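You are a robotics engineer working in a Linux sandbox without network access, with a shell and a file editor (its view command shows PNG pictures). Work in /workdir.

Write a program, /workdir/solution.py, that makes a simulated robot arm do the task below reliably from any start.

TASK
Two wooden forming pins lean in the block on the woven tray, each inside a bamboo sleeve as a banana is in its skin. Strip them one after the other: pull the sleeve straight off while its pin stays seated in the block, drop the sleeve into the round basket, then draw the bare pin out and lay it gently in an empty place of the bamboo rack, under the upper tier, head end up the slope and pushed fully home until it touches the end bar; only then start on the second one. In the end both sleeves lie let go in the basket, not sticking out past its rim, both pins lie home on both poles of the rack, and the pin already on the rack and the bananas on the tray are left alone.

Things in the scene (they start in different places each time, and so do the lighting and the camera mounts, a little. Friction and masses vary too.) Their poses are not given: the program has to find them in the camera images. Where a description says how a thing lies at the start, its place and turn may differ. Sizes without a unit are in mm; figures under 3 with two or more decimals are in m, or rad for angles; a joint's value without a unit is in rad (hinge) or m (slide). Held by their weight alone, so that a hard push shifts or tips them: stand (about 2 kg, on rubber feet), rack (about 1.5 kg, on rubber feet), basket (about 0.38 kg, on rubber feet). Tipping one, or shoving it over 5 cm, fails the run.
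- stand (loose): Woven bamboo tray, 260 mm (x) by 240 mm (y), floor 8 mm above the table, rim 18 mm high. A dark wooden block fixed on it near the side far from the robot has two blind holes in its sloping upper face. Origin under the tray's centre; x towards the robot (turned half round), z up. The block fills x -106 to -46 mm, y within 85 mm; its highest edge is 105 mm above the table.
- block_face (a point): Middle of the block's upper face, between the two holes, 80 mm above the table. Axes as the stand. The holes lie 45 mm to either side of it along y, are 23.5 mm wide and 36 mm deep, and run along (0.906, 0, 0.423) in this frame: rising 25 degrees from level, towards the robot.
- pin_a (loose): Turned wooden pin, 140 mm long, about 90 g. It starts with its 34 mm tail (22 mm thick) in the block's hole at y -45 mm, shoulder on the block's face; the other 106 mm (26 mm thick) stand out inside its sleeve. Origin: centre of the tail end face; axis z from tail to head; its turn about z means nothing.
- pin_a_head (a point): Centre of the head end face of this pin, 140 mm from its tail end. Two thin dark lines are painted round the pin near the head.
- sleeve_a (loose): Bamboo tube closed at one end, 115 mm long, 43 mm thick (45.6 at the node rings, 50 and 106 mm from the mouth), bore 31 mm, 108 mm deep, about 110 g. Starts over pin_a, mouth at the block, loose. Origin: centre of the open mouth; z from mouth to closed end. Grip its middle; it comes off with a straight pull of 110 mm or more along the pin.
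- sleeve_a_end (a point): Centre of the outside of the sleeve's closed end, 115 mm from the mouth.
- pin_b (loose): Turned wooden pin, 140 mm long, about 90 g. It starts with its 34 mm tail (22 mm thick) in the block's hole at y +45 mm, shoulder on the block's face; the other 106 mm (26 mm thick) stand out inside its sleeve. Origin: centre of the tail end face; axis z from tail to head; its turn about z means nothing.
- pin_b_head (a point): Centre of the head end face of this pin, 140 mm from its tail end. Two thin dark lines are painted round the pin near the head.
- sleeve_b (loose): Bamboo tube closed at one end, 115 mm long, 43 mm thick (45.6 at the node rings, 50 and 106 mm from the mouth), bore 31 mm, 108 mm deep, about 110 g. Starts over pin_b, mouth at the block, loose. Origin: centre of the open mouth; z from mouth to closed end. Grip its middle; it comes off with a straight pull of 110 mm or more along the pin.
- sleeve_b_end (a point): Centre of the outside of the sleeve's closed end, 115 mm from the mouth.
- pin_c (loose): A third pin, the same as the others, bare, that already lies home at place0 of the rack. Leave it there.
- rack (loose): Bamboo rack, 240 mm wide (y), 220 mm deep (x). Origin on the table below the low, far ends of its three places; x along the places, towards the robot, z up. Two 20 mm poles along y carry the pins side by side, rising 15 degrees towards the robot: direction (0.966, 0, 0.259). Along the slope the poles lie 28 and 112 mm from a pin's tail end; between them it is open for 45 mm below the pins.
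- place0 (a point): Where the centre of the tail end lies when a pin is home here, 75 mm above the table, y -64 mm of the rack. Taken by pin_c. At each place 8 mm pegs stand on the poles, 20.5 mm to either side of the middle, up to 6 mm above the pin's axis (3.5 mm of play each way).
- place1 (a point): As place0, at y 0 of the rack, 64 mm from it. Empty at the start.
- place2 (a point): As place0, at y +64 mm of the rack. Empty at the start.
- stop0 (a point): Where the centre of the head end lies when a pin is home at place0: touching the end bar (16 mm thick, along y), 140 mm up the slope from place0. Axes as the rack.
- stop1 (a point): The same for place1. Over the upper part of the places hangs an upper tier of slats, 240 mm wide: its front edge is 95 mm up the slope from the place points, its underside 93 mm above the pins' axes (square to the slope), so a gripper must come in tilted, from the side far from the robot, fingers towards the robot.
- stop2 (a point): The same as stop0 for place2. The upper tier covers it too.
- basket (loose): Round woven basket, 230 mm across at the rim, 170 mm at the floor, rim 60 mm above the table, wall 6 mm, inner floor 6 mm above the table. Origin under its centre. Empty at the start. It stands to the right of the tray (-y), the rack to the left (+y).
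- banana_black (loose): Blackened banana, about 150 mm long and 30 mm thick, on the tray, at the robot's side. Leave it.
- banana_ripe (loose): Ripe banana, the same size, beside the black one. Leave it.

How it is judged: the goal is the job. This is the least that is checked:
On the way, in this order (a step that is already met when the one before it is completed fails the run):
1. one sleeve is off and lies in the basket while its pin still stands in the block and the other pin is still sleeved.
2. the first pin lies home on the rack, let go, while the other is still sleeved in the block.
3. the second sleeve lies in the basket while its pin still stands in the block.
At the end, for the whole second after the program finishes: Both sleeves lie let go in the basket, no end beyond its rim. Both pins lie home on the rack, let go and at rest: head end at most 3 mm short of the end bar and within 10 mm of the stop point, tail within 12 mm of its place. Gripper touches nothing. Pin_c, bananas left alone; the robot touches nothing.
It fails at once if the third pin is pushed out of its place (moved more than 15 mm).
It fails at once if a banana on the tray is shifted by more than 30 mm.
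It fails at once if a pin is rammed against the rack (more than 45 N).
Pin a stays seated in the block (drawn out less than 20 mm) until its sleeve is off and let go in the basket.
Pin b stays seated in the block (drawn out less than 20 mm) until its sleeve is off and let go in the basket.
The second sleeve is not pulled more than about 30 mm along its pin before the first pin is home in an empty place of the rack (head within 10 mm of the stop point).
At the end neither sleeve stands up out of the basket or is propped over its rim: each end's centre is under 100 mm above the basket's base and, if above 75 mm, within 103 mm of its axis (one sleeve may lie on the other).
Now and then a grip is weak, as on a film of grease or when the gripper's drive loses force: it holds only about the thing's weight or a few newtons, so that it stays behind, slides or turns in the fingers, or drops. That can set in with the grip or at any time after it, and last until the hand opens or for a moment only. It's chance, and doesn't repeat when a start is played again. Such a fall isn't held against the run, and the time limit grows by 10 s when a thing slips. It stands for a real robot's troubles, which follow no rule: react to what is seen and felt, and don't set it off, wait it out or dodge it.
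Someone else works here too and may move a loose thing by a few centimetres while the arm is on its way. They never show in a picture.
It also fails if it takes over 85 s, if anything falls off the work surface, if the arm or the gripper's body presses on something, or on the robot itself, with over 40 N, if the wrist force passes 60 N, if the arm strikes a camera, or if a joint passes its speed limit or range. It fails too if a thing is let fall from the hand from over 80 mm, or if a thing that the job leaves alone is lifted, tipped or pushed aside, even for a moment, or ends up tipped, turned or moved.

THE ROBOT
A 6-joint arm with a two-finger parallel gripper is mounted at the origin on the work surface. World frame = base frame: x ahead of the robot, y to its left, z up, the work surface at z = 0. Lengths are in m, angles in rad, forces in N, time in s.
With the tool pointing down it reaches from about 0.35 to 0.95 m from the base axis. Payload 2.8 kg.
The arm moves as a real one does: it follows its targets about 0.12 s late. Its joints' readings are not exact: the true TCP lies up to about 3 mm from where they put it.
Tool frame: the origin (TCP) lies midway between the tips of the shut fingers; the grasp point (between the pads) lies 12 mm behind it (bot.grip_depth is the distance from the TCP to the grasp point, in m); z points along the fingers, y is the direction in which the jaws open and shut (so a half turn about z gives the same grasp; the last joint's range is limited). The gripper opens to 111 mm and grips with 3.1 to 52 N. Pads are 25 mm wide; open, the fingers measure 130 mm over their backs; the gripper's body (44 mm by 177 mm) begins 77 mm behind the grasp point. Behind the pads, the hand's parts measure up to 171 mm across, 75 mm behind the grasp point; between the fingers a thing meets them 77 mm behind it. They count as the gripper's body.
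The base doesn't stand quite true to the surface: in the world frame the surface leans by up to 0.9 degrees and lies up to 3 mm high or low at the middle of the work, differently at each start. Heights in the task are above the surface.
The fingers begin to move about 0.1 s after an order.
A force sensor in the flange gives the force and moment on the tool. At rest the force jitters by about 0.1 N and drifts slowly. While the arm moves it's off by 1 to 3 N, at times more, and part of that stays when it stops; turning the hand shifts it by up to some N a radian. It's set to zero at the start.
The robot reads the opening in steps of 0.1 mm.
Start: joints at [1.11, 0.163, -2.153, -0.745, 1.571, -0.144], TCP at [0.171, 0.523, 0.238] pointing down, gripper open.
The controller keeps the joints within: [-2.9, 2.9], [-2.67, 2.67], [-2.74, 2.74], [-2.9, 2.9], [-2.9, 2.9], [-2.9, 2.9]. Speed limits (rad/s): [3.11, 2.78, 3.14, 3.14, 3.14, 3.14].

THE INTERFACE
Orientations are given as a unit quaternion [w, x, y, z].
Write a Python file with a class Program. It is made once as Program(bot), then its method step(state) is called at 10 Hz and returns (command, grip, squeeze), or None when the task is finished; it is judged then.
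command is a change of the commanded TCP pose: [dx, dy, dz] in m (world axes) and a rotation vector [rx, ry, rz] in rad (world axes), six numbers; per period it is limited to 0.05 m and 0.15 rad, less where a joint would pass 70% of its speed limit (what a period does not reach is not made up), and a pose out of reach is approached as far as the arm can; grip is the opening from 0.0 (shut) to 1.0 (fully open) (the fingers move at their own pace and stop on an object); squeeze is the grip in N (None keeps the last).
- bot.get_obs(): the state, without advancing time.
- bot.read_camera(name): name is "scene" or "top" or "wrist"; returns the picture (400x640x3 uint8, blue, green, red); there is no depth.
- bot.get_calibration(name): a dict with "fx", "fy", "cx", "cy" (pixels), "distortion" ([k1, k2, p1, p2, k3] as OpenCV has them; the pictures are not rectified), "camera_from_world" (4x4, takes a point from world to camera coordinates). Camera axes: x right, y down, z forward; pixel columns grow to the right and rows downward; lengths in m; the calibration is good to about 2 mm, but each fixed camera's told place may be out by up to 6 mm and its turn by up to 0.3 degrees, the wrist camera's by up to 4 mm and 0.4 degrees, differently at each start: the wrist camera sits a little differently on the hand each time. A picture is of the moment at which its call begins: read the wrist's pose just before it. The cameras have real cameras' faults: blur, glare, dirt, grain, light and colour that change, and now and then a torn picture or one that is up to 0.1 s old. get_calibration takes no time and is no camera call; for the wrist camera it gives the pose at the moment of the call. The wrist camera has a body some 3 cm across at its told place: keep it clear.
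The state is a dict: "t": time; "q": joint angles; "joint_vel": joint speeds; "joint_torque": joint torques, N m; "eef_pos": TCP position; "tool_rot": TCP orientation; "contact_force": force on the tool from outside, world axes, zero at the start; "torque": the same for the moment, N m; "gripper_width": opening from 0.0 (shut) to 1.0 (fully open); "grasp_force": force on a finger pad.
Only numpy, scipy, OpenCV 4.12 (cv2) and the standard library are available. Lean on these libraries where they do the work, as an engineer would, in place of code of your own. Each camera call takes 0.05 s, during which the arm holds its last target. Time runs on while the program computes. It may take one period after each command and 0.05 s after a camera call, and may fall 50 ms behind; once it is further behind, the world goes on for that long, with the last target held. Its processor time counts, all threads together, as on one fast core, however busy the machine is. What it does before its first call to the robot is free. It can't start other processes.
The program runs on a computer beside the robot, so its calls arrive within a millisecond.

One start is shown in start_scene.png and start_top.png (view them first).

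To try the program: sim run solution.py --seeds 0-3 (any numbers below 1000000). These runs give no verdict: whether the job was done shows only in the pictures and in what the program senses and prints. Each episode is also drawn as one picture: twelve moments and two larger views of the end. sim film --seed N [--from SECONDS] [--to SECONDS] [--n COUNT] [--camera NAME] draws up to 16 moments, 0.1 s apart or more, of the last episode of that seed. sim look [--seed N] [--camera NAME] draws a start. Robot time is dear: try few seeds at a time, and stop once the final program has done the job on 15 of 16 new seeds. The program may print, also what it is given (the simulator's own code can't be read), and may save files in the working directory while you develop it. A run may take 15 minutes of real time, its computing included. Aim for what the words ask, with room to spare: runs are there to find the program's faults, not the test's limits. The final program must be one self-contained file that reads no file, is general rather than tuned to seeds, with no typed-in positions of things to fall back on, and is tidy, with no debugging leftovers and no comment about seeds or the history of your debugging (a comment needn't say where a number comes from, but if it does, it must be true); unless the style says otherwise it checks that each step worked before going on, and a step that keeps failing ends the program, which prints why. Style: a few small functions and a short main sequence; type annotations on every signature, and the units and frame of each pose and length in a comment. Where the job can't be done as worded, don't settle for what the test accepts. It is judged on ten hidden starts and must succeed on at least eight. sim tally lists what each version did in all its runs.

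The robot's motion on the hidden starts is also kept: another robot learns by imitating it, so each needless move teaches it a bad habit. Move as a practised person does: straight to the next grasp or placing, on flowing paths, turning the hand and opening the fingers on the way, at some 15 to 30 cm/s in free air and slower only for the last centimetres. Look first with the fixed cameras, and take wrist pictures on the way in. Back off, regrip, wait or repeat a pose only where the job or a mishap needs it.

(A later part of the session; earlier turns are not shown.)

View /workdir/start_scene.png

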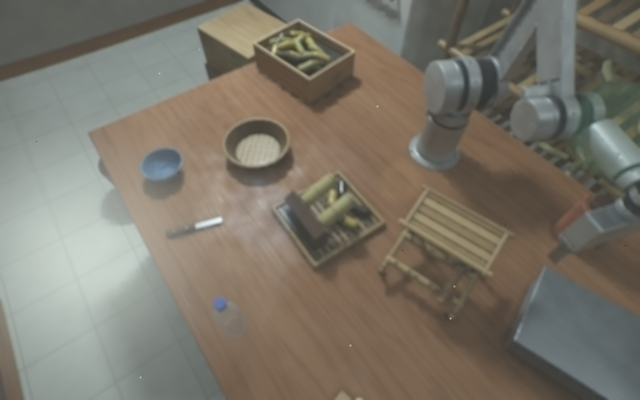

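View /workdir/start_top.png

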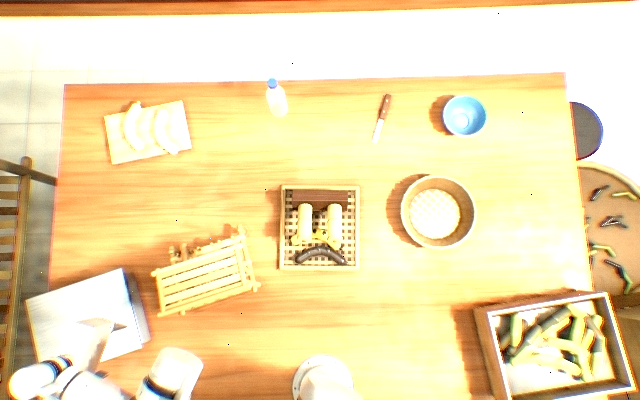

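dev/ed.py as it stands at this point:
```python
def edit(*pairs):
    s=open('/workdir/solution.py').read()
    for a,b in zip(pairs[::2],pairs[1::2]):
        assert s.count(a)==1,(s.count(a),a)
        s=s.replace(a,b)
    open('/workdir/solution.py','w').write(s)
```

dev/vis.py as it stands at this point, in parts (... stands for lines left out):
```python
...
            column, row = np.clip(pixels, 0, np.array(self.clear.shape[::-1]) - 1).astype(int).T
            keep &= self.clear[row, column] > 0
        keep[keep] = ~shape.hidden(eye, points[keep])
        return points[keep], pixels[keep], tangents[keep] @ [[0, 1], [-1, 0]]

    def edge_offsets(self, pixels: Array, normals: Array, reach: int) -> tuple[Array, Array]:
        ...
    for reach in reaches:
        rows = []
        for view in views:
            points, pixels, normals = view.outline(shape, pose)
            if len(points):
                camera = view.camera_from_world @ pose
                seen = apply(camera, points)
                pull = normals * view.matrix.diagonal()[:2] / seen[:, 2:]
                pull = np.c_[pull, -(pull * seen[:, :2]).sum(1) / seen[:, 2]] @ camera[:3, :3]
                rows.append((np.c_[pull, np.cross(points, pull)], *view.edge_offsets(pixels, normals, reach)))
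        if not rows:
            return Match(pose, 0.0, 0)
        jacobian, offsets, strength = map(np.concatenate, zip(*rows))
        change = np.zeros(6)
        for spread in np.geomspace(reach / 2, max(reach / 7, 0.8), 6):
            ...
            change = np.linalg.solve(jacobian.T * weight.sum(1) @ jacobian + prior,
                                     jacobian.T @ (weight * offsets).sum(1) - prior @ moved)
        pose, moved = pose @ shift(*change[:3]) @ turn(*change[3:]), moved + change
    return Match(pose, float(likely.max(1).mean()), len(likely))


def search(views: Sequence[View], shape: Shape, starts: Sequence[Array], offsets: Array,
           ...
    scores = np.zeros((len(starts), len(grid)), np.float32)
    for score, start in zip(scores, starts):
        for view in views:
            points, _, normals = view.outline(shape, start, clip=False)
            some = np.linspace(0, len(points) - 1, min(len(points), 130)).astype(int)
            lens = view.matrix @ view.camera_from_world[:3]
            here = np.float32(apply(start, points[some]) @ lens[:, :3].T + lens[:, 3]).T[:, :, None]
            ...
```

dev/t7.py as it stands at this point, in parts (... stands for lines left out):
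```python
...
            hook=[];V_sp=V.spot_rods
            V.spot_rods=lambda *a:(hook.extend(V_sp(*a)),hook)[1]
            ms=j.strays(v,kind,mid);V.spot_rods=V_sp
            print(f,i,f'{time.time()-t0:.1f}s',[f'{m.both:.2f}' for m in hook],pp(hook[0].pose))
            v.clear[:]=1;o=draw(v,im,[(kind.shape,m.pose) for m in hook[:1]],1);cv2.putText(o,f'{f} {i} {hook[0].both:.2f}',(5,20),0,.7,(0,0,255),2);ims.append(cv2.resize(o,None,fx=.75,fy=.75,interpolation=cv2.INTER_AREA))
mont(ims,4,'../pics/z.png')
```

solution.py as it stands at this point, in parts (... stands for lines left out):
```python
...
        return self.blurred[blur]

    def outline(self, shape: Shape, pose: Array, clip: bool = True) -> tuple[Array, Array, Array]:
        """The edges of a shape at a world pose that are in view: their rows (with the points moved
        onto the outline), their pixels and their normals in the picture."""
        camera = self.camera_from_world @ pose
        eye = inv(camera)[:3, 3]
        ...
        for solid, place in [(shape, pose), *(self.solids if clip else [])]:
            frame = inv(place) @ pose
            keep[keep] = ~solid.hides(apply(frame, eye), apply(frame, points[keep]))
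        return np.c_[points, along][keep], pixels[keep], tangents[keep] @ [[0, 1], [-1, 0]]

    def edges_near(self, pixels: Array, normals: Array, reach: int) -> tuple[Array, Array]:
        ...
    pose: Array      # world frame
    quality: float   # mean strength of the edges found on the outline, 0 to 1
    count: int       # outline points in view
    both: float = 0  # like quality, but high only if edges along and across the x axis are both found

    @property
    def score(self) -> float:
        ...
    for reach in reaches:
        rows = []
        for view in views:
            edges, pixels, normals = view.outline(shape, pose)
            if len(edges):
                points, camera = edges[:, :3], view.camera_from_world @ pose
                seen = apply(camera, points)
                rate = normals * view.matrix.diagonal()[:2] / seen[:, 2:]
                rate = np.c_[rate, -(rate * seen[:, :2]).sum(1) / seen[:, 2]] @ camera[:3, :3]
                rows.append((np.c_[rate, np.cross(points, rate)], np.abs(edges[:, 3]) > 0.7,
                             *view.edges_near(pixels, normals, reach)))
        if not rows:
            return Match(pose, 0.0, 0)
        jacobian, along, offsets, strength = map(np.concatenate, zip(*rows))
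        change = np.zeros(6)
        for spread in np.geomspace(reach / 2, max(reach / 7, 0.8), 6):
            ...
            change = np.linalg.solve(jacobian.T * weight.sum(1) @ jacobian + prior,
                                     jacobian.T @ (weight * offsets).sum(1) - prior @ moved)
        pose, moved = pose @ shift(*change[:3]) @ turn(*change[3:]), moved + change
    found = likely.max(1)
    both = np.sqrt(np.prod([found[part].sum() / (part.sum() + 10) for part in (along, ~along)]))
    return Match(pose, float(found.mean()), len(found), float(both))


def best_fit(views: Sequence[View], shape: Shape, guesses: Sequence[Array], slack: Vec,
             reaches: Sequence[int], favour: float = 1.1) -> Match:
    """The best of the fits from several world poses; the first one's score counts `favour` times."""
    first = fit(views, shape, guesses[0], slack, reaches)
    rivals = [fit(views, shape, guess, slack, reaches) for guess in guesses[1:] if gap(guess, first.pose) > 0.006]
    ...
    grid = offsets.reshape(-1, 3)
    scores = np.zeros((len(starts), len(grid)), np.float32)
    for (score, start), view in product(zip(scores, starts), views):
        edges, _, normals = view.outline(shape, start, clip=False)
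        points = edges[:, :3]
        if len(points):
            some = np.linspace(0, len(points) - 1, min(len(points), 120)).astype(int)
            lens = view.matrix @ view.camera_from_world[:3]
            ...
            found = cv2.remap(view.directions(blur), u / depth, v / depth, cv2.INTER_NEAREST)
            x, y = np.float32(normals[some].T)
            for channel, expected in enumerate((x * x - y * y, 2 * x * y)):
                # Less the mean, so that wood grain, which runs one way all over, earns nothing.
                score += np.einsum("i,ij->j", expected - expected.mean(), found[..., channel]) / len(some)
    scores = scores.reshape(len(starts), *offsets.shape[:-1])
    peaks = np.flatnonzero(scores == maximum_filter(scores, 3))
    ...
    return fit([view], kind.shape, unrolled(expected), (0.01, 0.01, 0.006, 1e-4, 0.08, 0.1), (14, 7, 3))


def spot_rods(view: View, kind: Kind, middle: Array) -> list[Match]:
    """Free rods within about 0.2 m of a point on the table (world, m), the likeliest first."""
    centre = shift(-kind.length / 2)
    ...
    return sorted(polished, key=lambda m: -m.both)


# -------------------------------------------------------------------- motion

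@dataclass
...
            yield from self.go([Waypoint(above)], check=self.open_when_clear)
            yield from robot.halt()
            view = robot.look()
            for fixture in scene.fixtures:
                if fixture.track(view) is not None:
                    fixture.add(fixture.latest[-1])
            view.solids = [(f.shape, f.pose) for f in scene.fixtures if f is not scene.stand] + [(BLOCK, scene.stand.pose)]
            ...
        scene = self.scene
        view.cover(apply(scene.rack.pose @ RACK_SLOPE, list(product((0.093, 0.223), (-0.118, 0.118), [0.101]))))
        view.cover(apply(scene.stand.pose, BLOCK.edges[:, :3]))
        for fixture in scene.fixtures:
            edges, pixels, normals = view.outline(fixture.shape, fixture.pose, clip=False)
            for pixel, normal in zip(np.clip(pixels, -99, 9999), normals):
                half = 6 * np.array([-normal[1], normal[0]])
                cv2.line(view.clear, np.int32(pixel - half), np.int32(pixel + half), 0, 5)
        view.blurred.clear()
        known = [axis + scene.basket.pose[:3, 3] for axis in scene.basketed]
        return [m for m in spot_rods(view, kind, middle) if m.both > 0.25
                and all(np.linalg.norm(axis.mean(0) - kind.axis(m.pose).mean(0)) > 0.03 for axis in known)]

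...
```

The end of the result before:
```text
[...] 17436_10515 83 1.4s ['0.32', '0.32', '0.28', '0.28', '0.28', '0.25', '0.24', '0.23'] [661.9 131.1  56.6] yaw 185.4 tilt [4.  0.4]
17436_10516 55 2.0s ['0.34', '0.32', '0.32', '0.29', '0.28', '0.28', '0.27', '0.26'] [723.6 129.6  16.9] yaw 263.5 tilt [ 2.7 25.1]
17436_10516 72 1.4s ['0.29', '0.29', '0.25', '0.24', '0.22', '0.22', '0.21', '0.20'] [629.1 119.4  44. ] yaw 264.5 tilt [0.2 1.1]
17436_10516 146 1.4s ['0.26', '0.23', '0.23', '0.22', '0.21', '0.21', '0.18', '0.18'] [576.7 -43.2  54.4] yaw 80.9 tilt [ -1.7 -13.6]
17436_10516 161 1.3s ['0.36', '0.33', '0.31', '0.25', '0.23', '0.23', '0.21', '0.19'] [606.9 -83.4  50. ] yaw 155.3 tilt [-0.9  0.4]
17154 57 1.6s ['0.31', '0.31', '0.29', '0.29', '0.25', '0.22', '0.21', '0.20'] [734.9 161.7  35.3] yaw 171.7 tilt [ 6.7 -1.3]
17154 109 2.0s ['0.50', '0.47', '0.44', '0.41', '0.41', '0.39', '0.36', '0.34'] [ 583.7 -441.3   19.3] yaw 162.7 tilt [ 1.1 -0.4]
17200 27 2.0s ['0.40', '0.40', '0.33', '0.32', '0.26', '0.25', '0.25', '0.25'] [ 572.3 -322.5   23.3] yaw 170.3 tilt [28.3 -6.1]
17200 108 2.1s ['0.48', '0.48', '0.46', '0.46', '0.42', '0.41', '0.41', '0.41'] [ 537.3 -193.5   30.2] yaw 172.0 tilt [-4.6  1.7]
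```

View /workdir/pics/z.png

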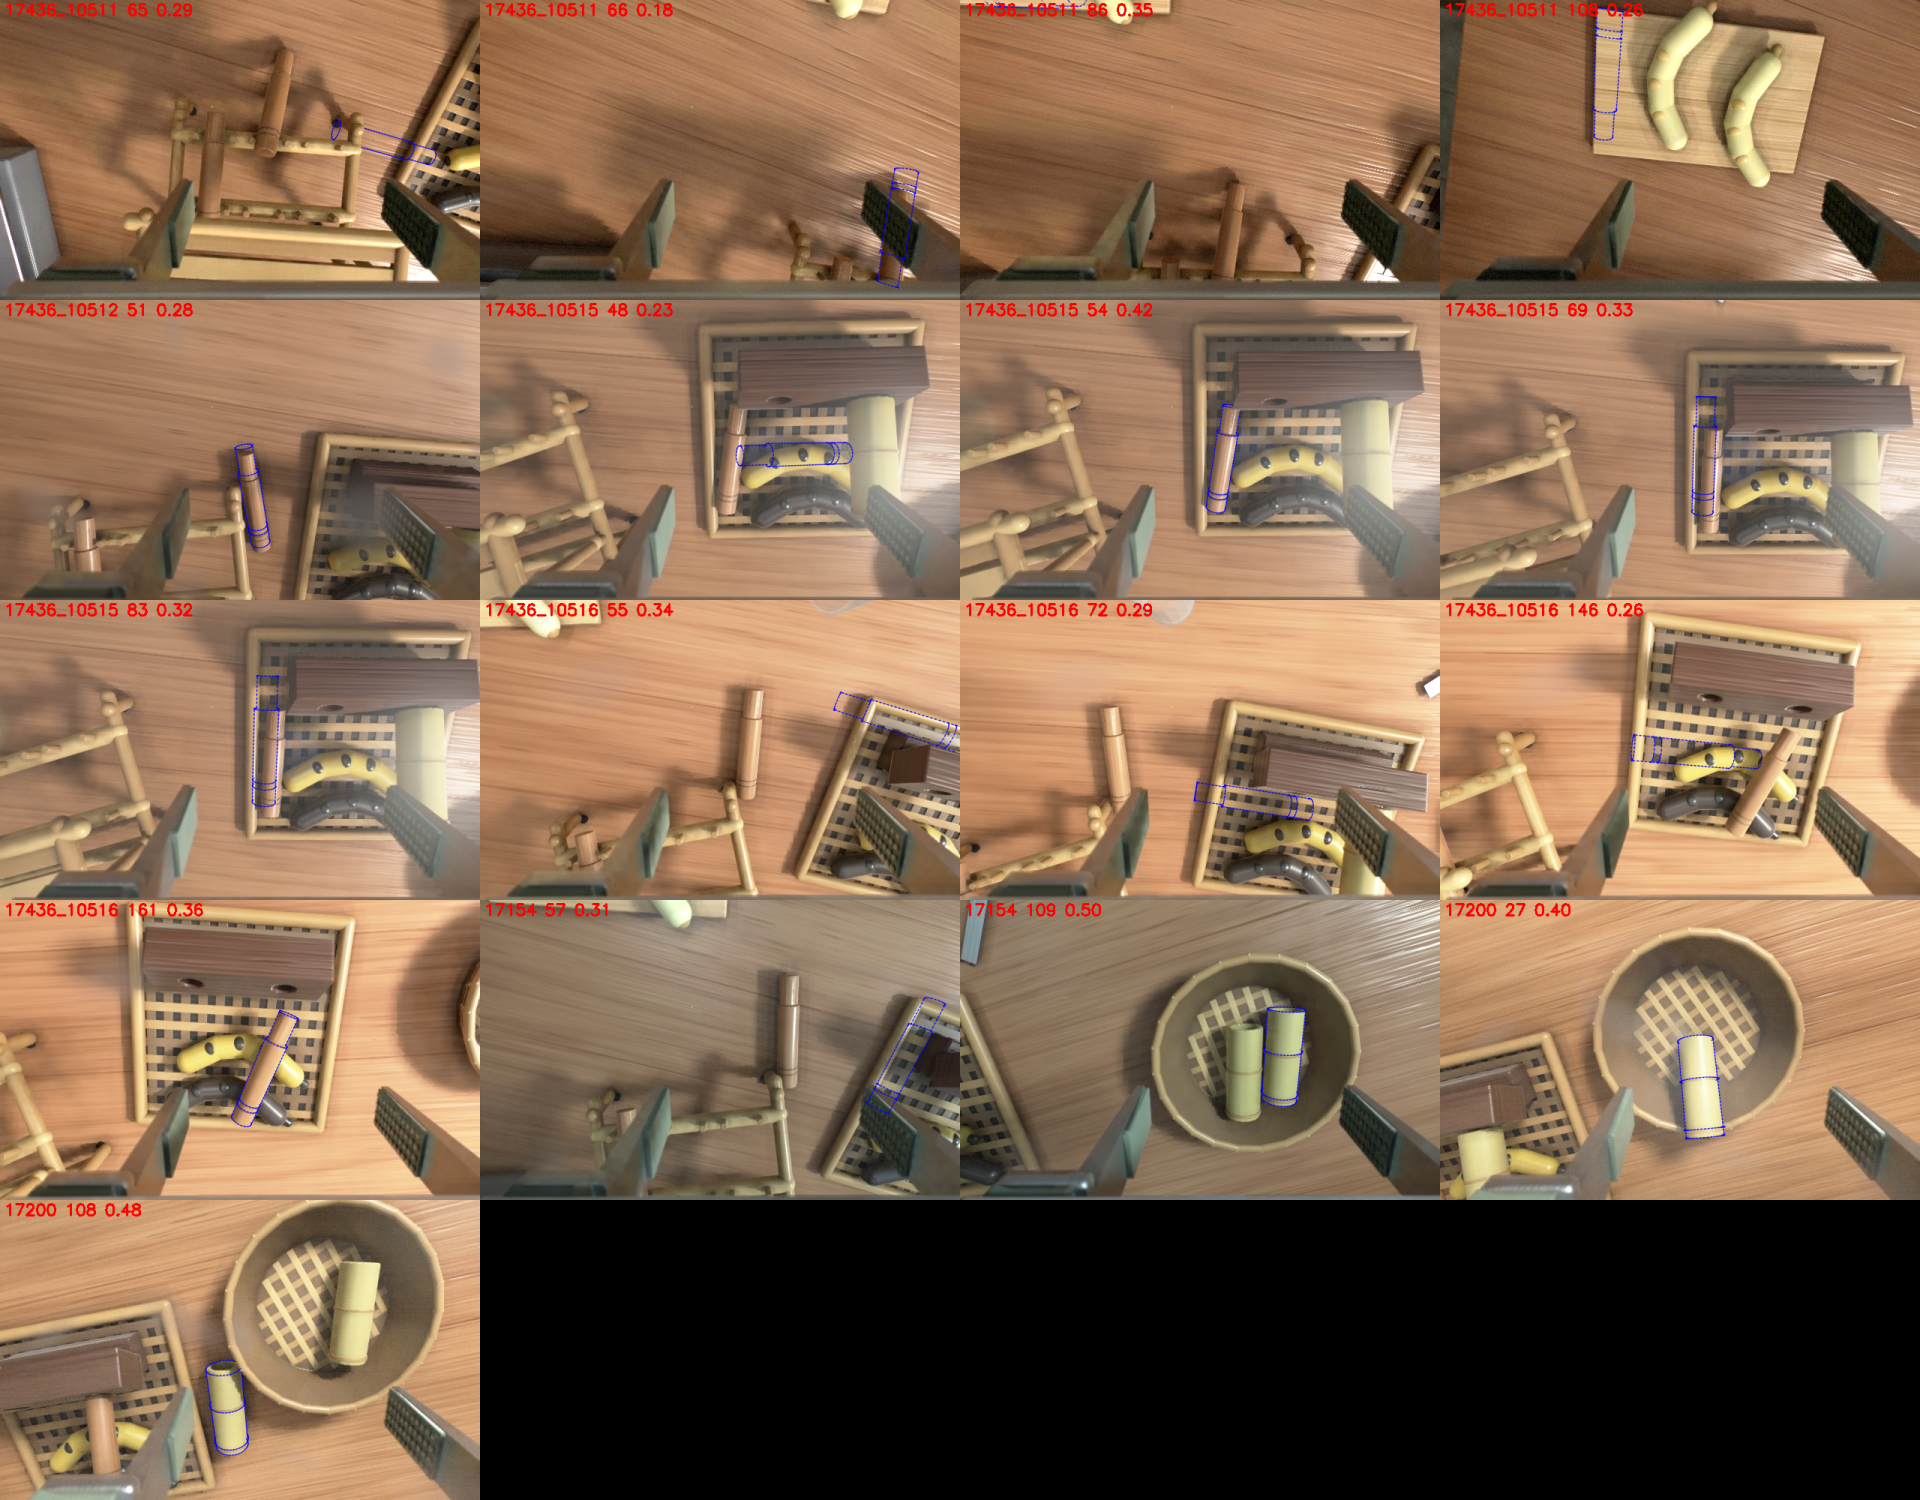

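```bash
cd /workdir/dev; python3 - <<'E'
from ed import edit
s=open('/workdir/solution.py').read()
def between(a,b): i=s.index(a);return s[i:s.index(b,i)]
edit(
'''    both: float = 0  # like quality, but high only if edges along and across the x axis are both found
''','',
'''        """The edges of a shape at a world pose that are in view: their rows (with the points moved
        onto the outline), their pixels and their normals in the picture."""''','''        """Visible edge points (shape's frame, m) of a shape at a world pose, their pixels and their normals."""''',
'''        return np.c_[points, along][keep], pixels[keep]''','''        return points[keep], pixels[keep]''',
'''            edges, pixels, normals = view.outline(shape, pose)
            if len(edges):
                points, camera = edges[:, :3], view.camera_from_world @ pose
''','''            points, pixels, normals = view.outline(shape, pose)
            if len(points):
                camera = view.camera_from_world @ pose
''',
'''                rows.append((np.c_[rate, np.cross(points, rate)], np.abs(edges[:, 3]) > 0.7,
                             *view.edges_near(pixels, normals, reach)))''','''                rows.append((np.c_[rate, np.cross(points, rate)], *view.edges_near(pixels, normals, reach)))''',
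'''        jacobian, along, offsets, strength =''','''        jacobian, offsets, strength =''',
between('    found = likely.max(1)','\n\ndef best_fit'),'''    return Match(pose, float(likely.max(1).mean()), len(likely))
''',
'''        edges, _, normals = view.outline(shape, start, clip=False)
        points = edges[:, :3]
''','''        points, _, normals = view.outline(shape, start, clip=False)
''',
'''                # Less the mean, so that wood grain, which runs one way all over, earns nothing.
''','','expected - expected.mean()','expected',
between('def spot_rods','# -------------------------------------------------------------------- motion'),
'''def rod_likeness(view: View, kind: Kind, plane: Array, cells: int, cell: float) -> Array:
    """For a square grid (cells of `cell` m) centred in the xy plane of a world frame: how much the picture
    looks like the middle of a rod along x, which is smooth lengthwise and has two sides and two ends."""
    corner = plane @ shift(-cells * cell / 2, -cells * cell / 2)
    warp = (view.matrix @ (view.camera_from_world @ corner)[:3])[:, [0, 1, 3]] * [cell, cell, 1]
    colour, clear = (cv2.warpPerspective(image, warp, (cells, cells), flags=cv2.INTER_LINEAR | cv2.WARP_INVERSE_MAP)
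                     for image in (view.colour, view.clear))
    radius, length = round(kind.radius / cell), round(kind.length / cell)

    def change(steps: int, axis: int) -> Array:
        return (np.roll(colour, steps, axis) - np.roll(colour, -steps, axis)) * clear[..., None]

    def power(image: Array) -> Array:
        return cv2.transform(image * image, np.ones((1, 3)))

    rough = np.sqrt(np.abs(cv2.blur(power(change(2, 1)), (length // 2, radius * 3 // 2)))) + 1.0
    sides = cv2.dilate(np.sqrt(power(cv2.blur(change(1, 0), (length * 2 // 3, 1)))), np.ones((3, 1)))
    ends = cv2.dilate(np.sqrt(np.abs(cv2.blur(power(change(2, 1)), (1, radius * 3 // 2)))), np.ones((1, 9)))
    parts = [np.roll(sides, sign * radius, 0) for sign in (-1, 1)] + [np.roll(ends, sign * (length // 2 - 2), 1) for sign in (-1, 1)]
    return np.prod([part / (part + 2 * rough) for part in parts], axis=0) ** 0.25 * (cv2.blur(clear * 1.0, (length, radius)) > 0.7)


def spot_rods(view: View, kind: Kind, middle: Array) -> list[Match]:
    """Free rods within about 0.2 m of a point on the table (world, m), the likeliest first."""
    cells, cell, peaks = 320, 0.0016, []
    for lift, yaw in product((0.004, 0.04), range(0, 180, 5)):
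        plane = shift(*middle) @ shift(z=kind.radius + lift) @ turn(z=yaw * DEG)
        likeness = rod_likeness(view, kind, plane, cells, cell)
        for row, column in np.argwhere((likeness == cv2.dilate(likeness, np.ones((15, 41)))) & (likeness > 0.4)):
            peaks.append((likeness[row, column], plane @ shift((column - cells / 2) * cell, (row - cells / 2) * cell)))
    matches = []
    for likeness, centre in sorted(peaks, key=lambda peak: -peak[0])[:12]:
        guesses = [centre @ turn(z=flip) @ turn(y=pitch * DEG) @ shift(-kind.length / 2)
                   for pitch, flip in product((0, -15, 15, -32, 32), (0, np.pi))]
        match = best_fit([view], kind.shape, guesses, (0.005, 0.005, 0.012, 1e-4, 0.1, 0.06), (8, 5, 3), favour=1.0)
        match.like = likeness
        matches.append(match)
    return sorted(matches, key=lambda m: -m.score * m.like)


''',
between('        for fixture in scene.fixtures:\n            edges, pixels','        known = [axis'),'',
'if m.both > 0.25','if m.score > 0.25')
s=open('t7.py').read()
s=s.replace("f'{m.both:.2f}' for m in hook","f'{m.like:.2f}/{m.score:.2f}' for m in hook[:7]").replace("hook[0].both","hook[0].score").replace("            print(f,i","            if not hook: print(f,i,'none');continue\n            print(f,i")
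open('t7.py','w').write(s)
E
OPENBLAS_NUM_THREADS=1 python3 t7.py 17436_10511 17436_10512 17436_10515 17436_10516 17154 17200
```

View /workdir/pics/z.png

```text
17436_10511 65 1.6s ['0.53/0.33', '0.55/0.29', '0.57/0.27', '0.53/0.27', '0.61/0.23', '0.62/0.22', '0.53/0.26'] [487.  354.   54.4] yaw 189.0 tilt [-0.5 -0.1]
17436_10511 66 1.4s ['0.62/0.33', '0.61/0.30', '0.52/0.24', '0.52/0.21', '0.57/0.19', '0.52/0.20', '0.55/0.18'] [627.2 370.   60.6] yaw 268.8 tilt [ -0.  -31.1]
17436_10511 86 1.8s ['0.55/0.26', '0.52/0.26', '0.56/0.25', '0.53/0.25', '0.48/0.28', '0.52/0.23', '0.51/0.22'] [669.3 248.2  73.3] yaw 269.2 tilt [  0.  -14.2]
17436_10511 108 2.1s ['0.62/0.24', '0.62/0.22', '0.56/0.24', '0.56/0.21', '0.57/0.19', '0.59/0.18', '0.57/0.16'] [787.3 280.7  21.5] yaw 91.5 tilt [ 0.  -0.3]
17436_10512 51 2.4s ['0.76/0.42', '0.73/0.37', '0.59/0.41', '0.62/0.34', '0.69/0.31', '0.66/0.29', '0.60/0.26'] [593.  224.    5.3] yaw 198.9 tilt [0.8 0.3]
17436_10515 48 2.1s ['0.73/0.42', '0.70/0.42', '0.60/0.37', '0.72/0.30', '0.61/0.33', '0.68/0.29', '0.60/0.26'] [620.9 101.1  12.1] yaw 177.9 tilt [-0.3 -0. ]
17436_10515 54 2.0s ['0.72/0.42', '0.69/0.34', '0.62/0.36', '0.73/0.29', '0.70/0.28', '0.61/0.28', '0.69/0.23'] [620.2 100.8  10.8] yaw 178.1 tilt [-0.3  0. ]
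17436_10515 69 2.0s ['0.76/0.39', '0.79/0.32', '0.65/0.36', '0.63/0.35', '0.60/0.37', '0.62/0.32', '0.66/0.28'] [620.1 112.5  12.4] yaw 185.0 tilt [-0.2 -0. ]
17436_10515 83 2.0s ['0.73/0.40', '0.77/0.31', '0.61/0.37', '0.60/0.36', '0.59/0.34', '0.61/0.33', '0.66/0.29'] [619.2 110.2  10.8] yaw 184.5 tilt [-0.2 -0. ]
17436_10516 55 2.4s ['0.77/0.45', '0.69/0.45', '0.66/0.32', '0.61/0.30', '0.74/0.22', '0.69/0.23', '0.63/0.24'] [719.3 230.2  12.7] yaw 186.5 tilt [-1.2 -0.2]
17436_10516 72 2.0s ['0.73/0.22', '0.64/0.23', '0.70/0.21', '0.66/0.20', '0.63/0.20', '0.65/0.20', '0.64/0.19'] [681.9 233.4  22.4] yaw 90.4 tilt [ 0.  -0.3]
17436_10516 146 2.4s ['0.77/0.33', '0.68/0.31', '0.62/0.32', '0.66/0.23', '0.68/0.18', '0.64/0.19', '0.67/0.17'] [607.  -83.6  45.3] yaw 154.8 tilt [ 0.7 -0.3]
17436_10516 161 1.8s ['0.77/0.36', '0.67/0.36', '0.69/0.28', '0.70/0.23', '0.66/0.25', '0.66/0.24', '0.65/0.21'] [606.5 -83.5  48.5] yaw 155.2 tilt [-0.5  0.2]
17154 57 2.0s ['0.71/0.42', '0.68/0.42', '0.60/0.29', '0.63/0.27', '0.62/0.27', '0.58/0.27', '0.65/0.18'] [718.7 328.5  16.2] yaw 197.4 tilt [-1.1 -0.4]
17154 109 1.8s ['0.70/0.45', '0.67/0.45', '0.73/0.37', '0.70/0.30', '0.66/0.29', '0.69/0.25', '0.69/0.25'] [ 583.5 -441.3   18.7] yaw 162.7 tilt [ 1.4 -0.5]
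17200 27 1.5s ['0.68/0.34', '0.60/0.37', '0.68/0.27', '0.60/0.26', '0.64/0.24', '0.62/0.24', '0.61/0.24'] [ 476.2 -306.    85.2] yaw 350.2 tilt [30.6 -5.4]
17200 108 2.0s ['0.67/0.44', '0.60/0.44', '0.65/0.33', '0.64/0.34', '0.69/0.28', '0.58/0.31', '0.59/0.26'] [ 625.9 -371.1   28.7] yaw 165.8 tilt [-0.4  0.1]
```

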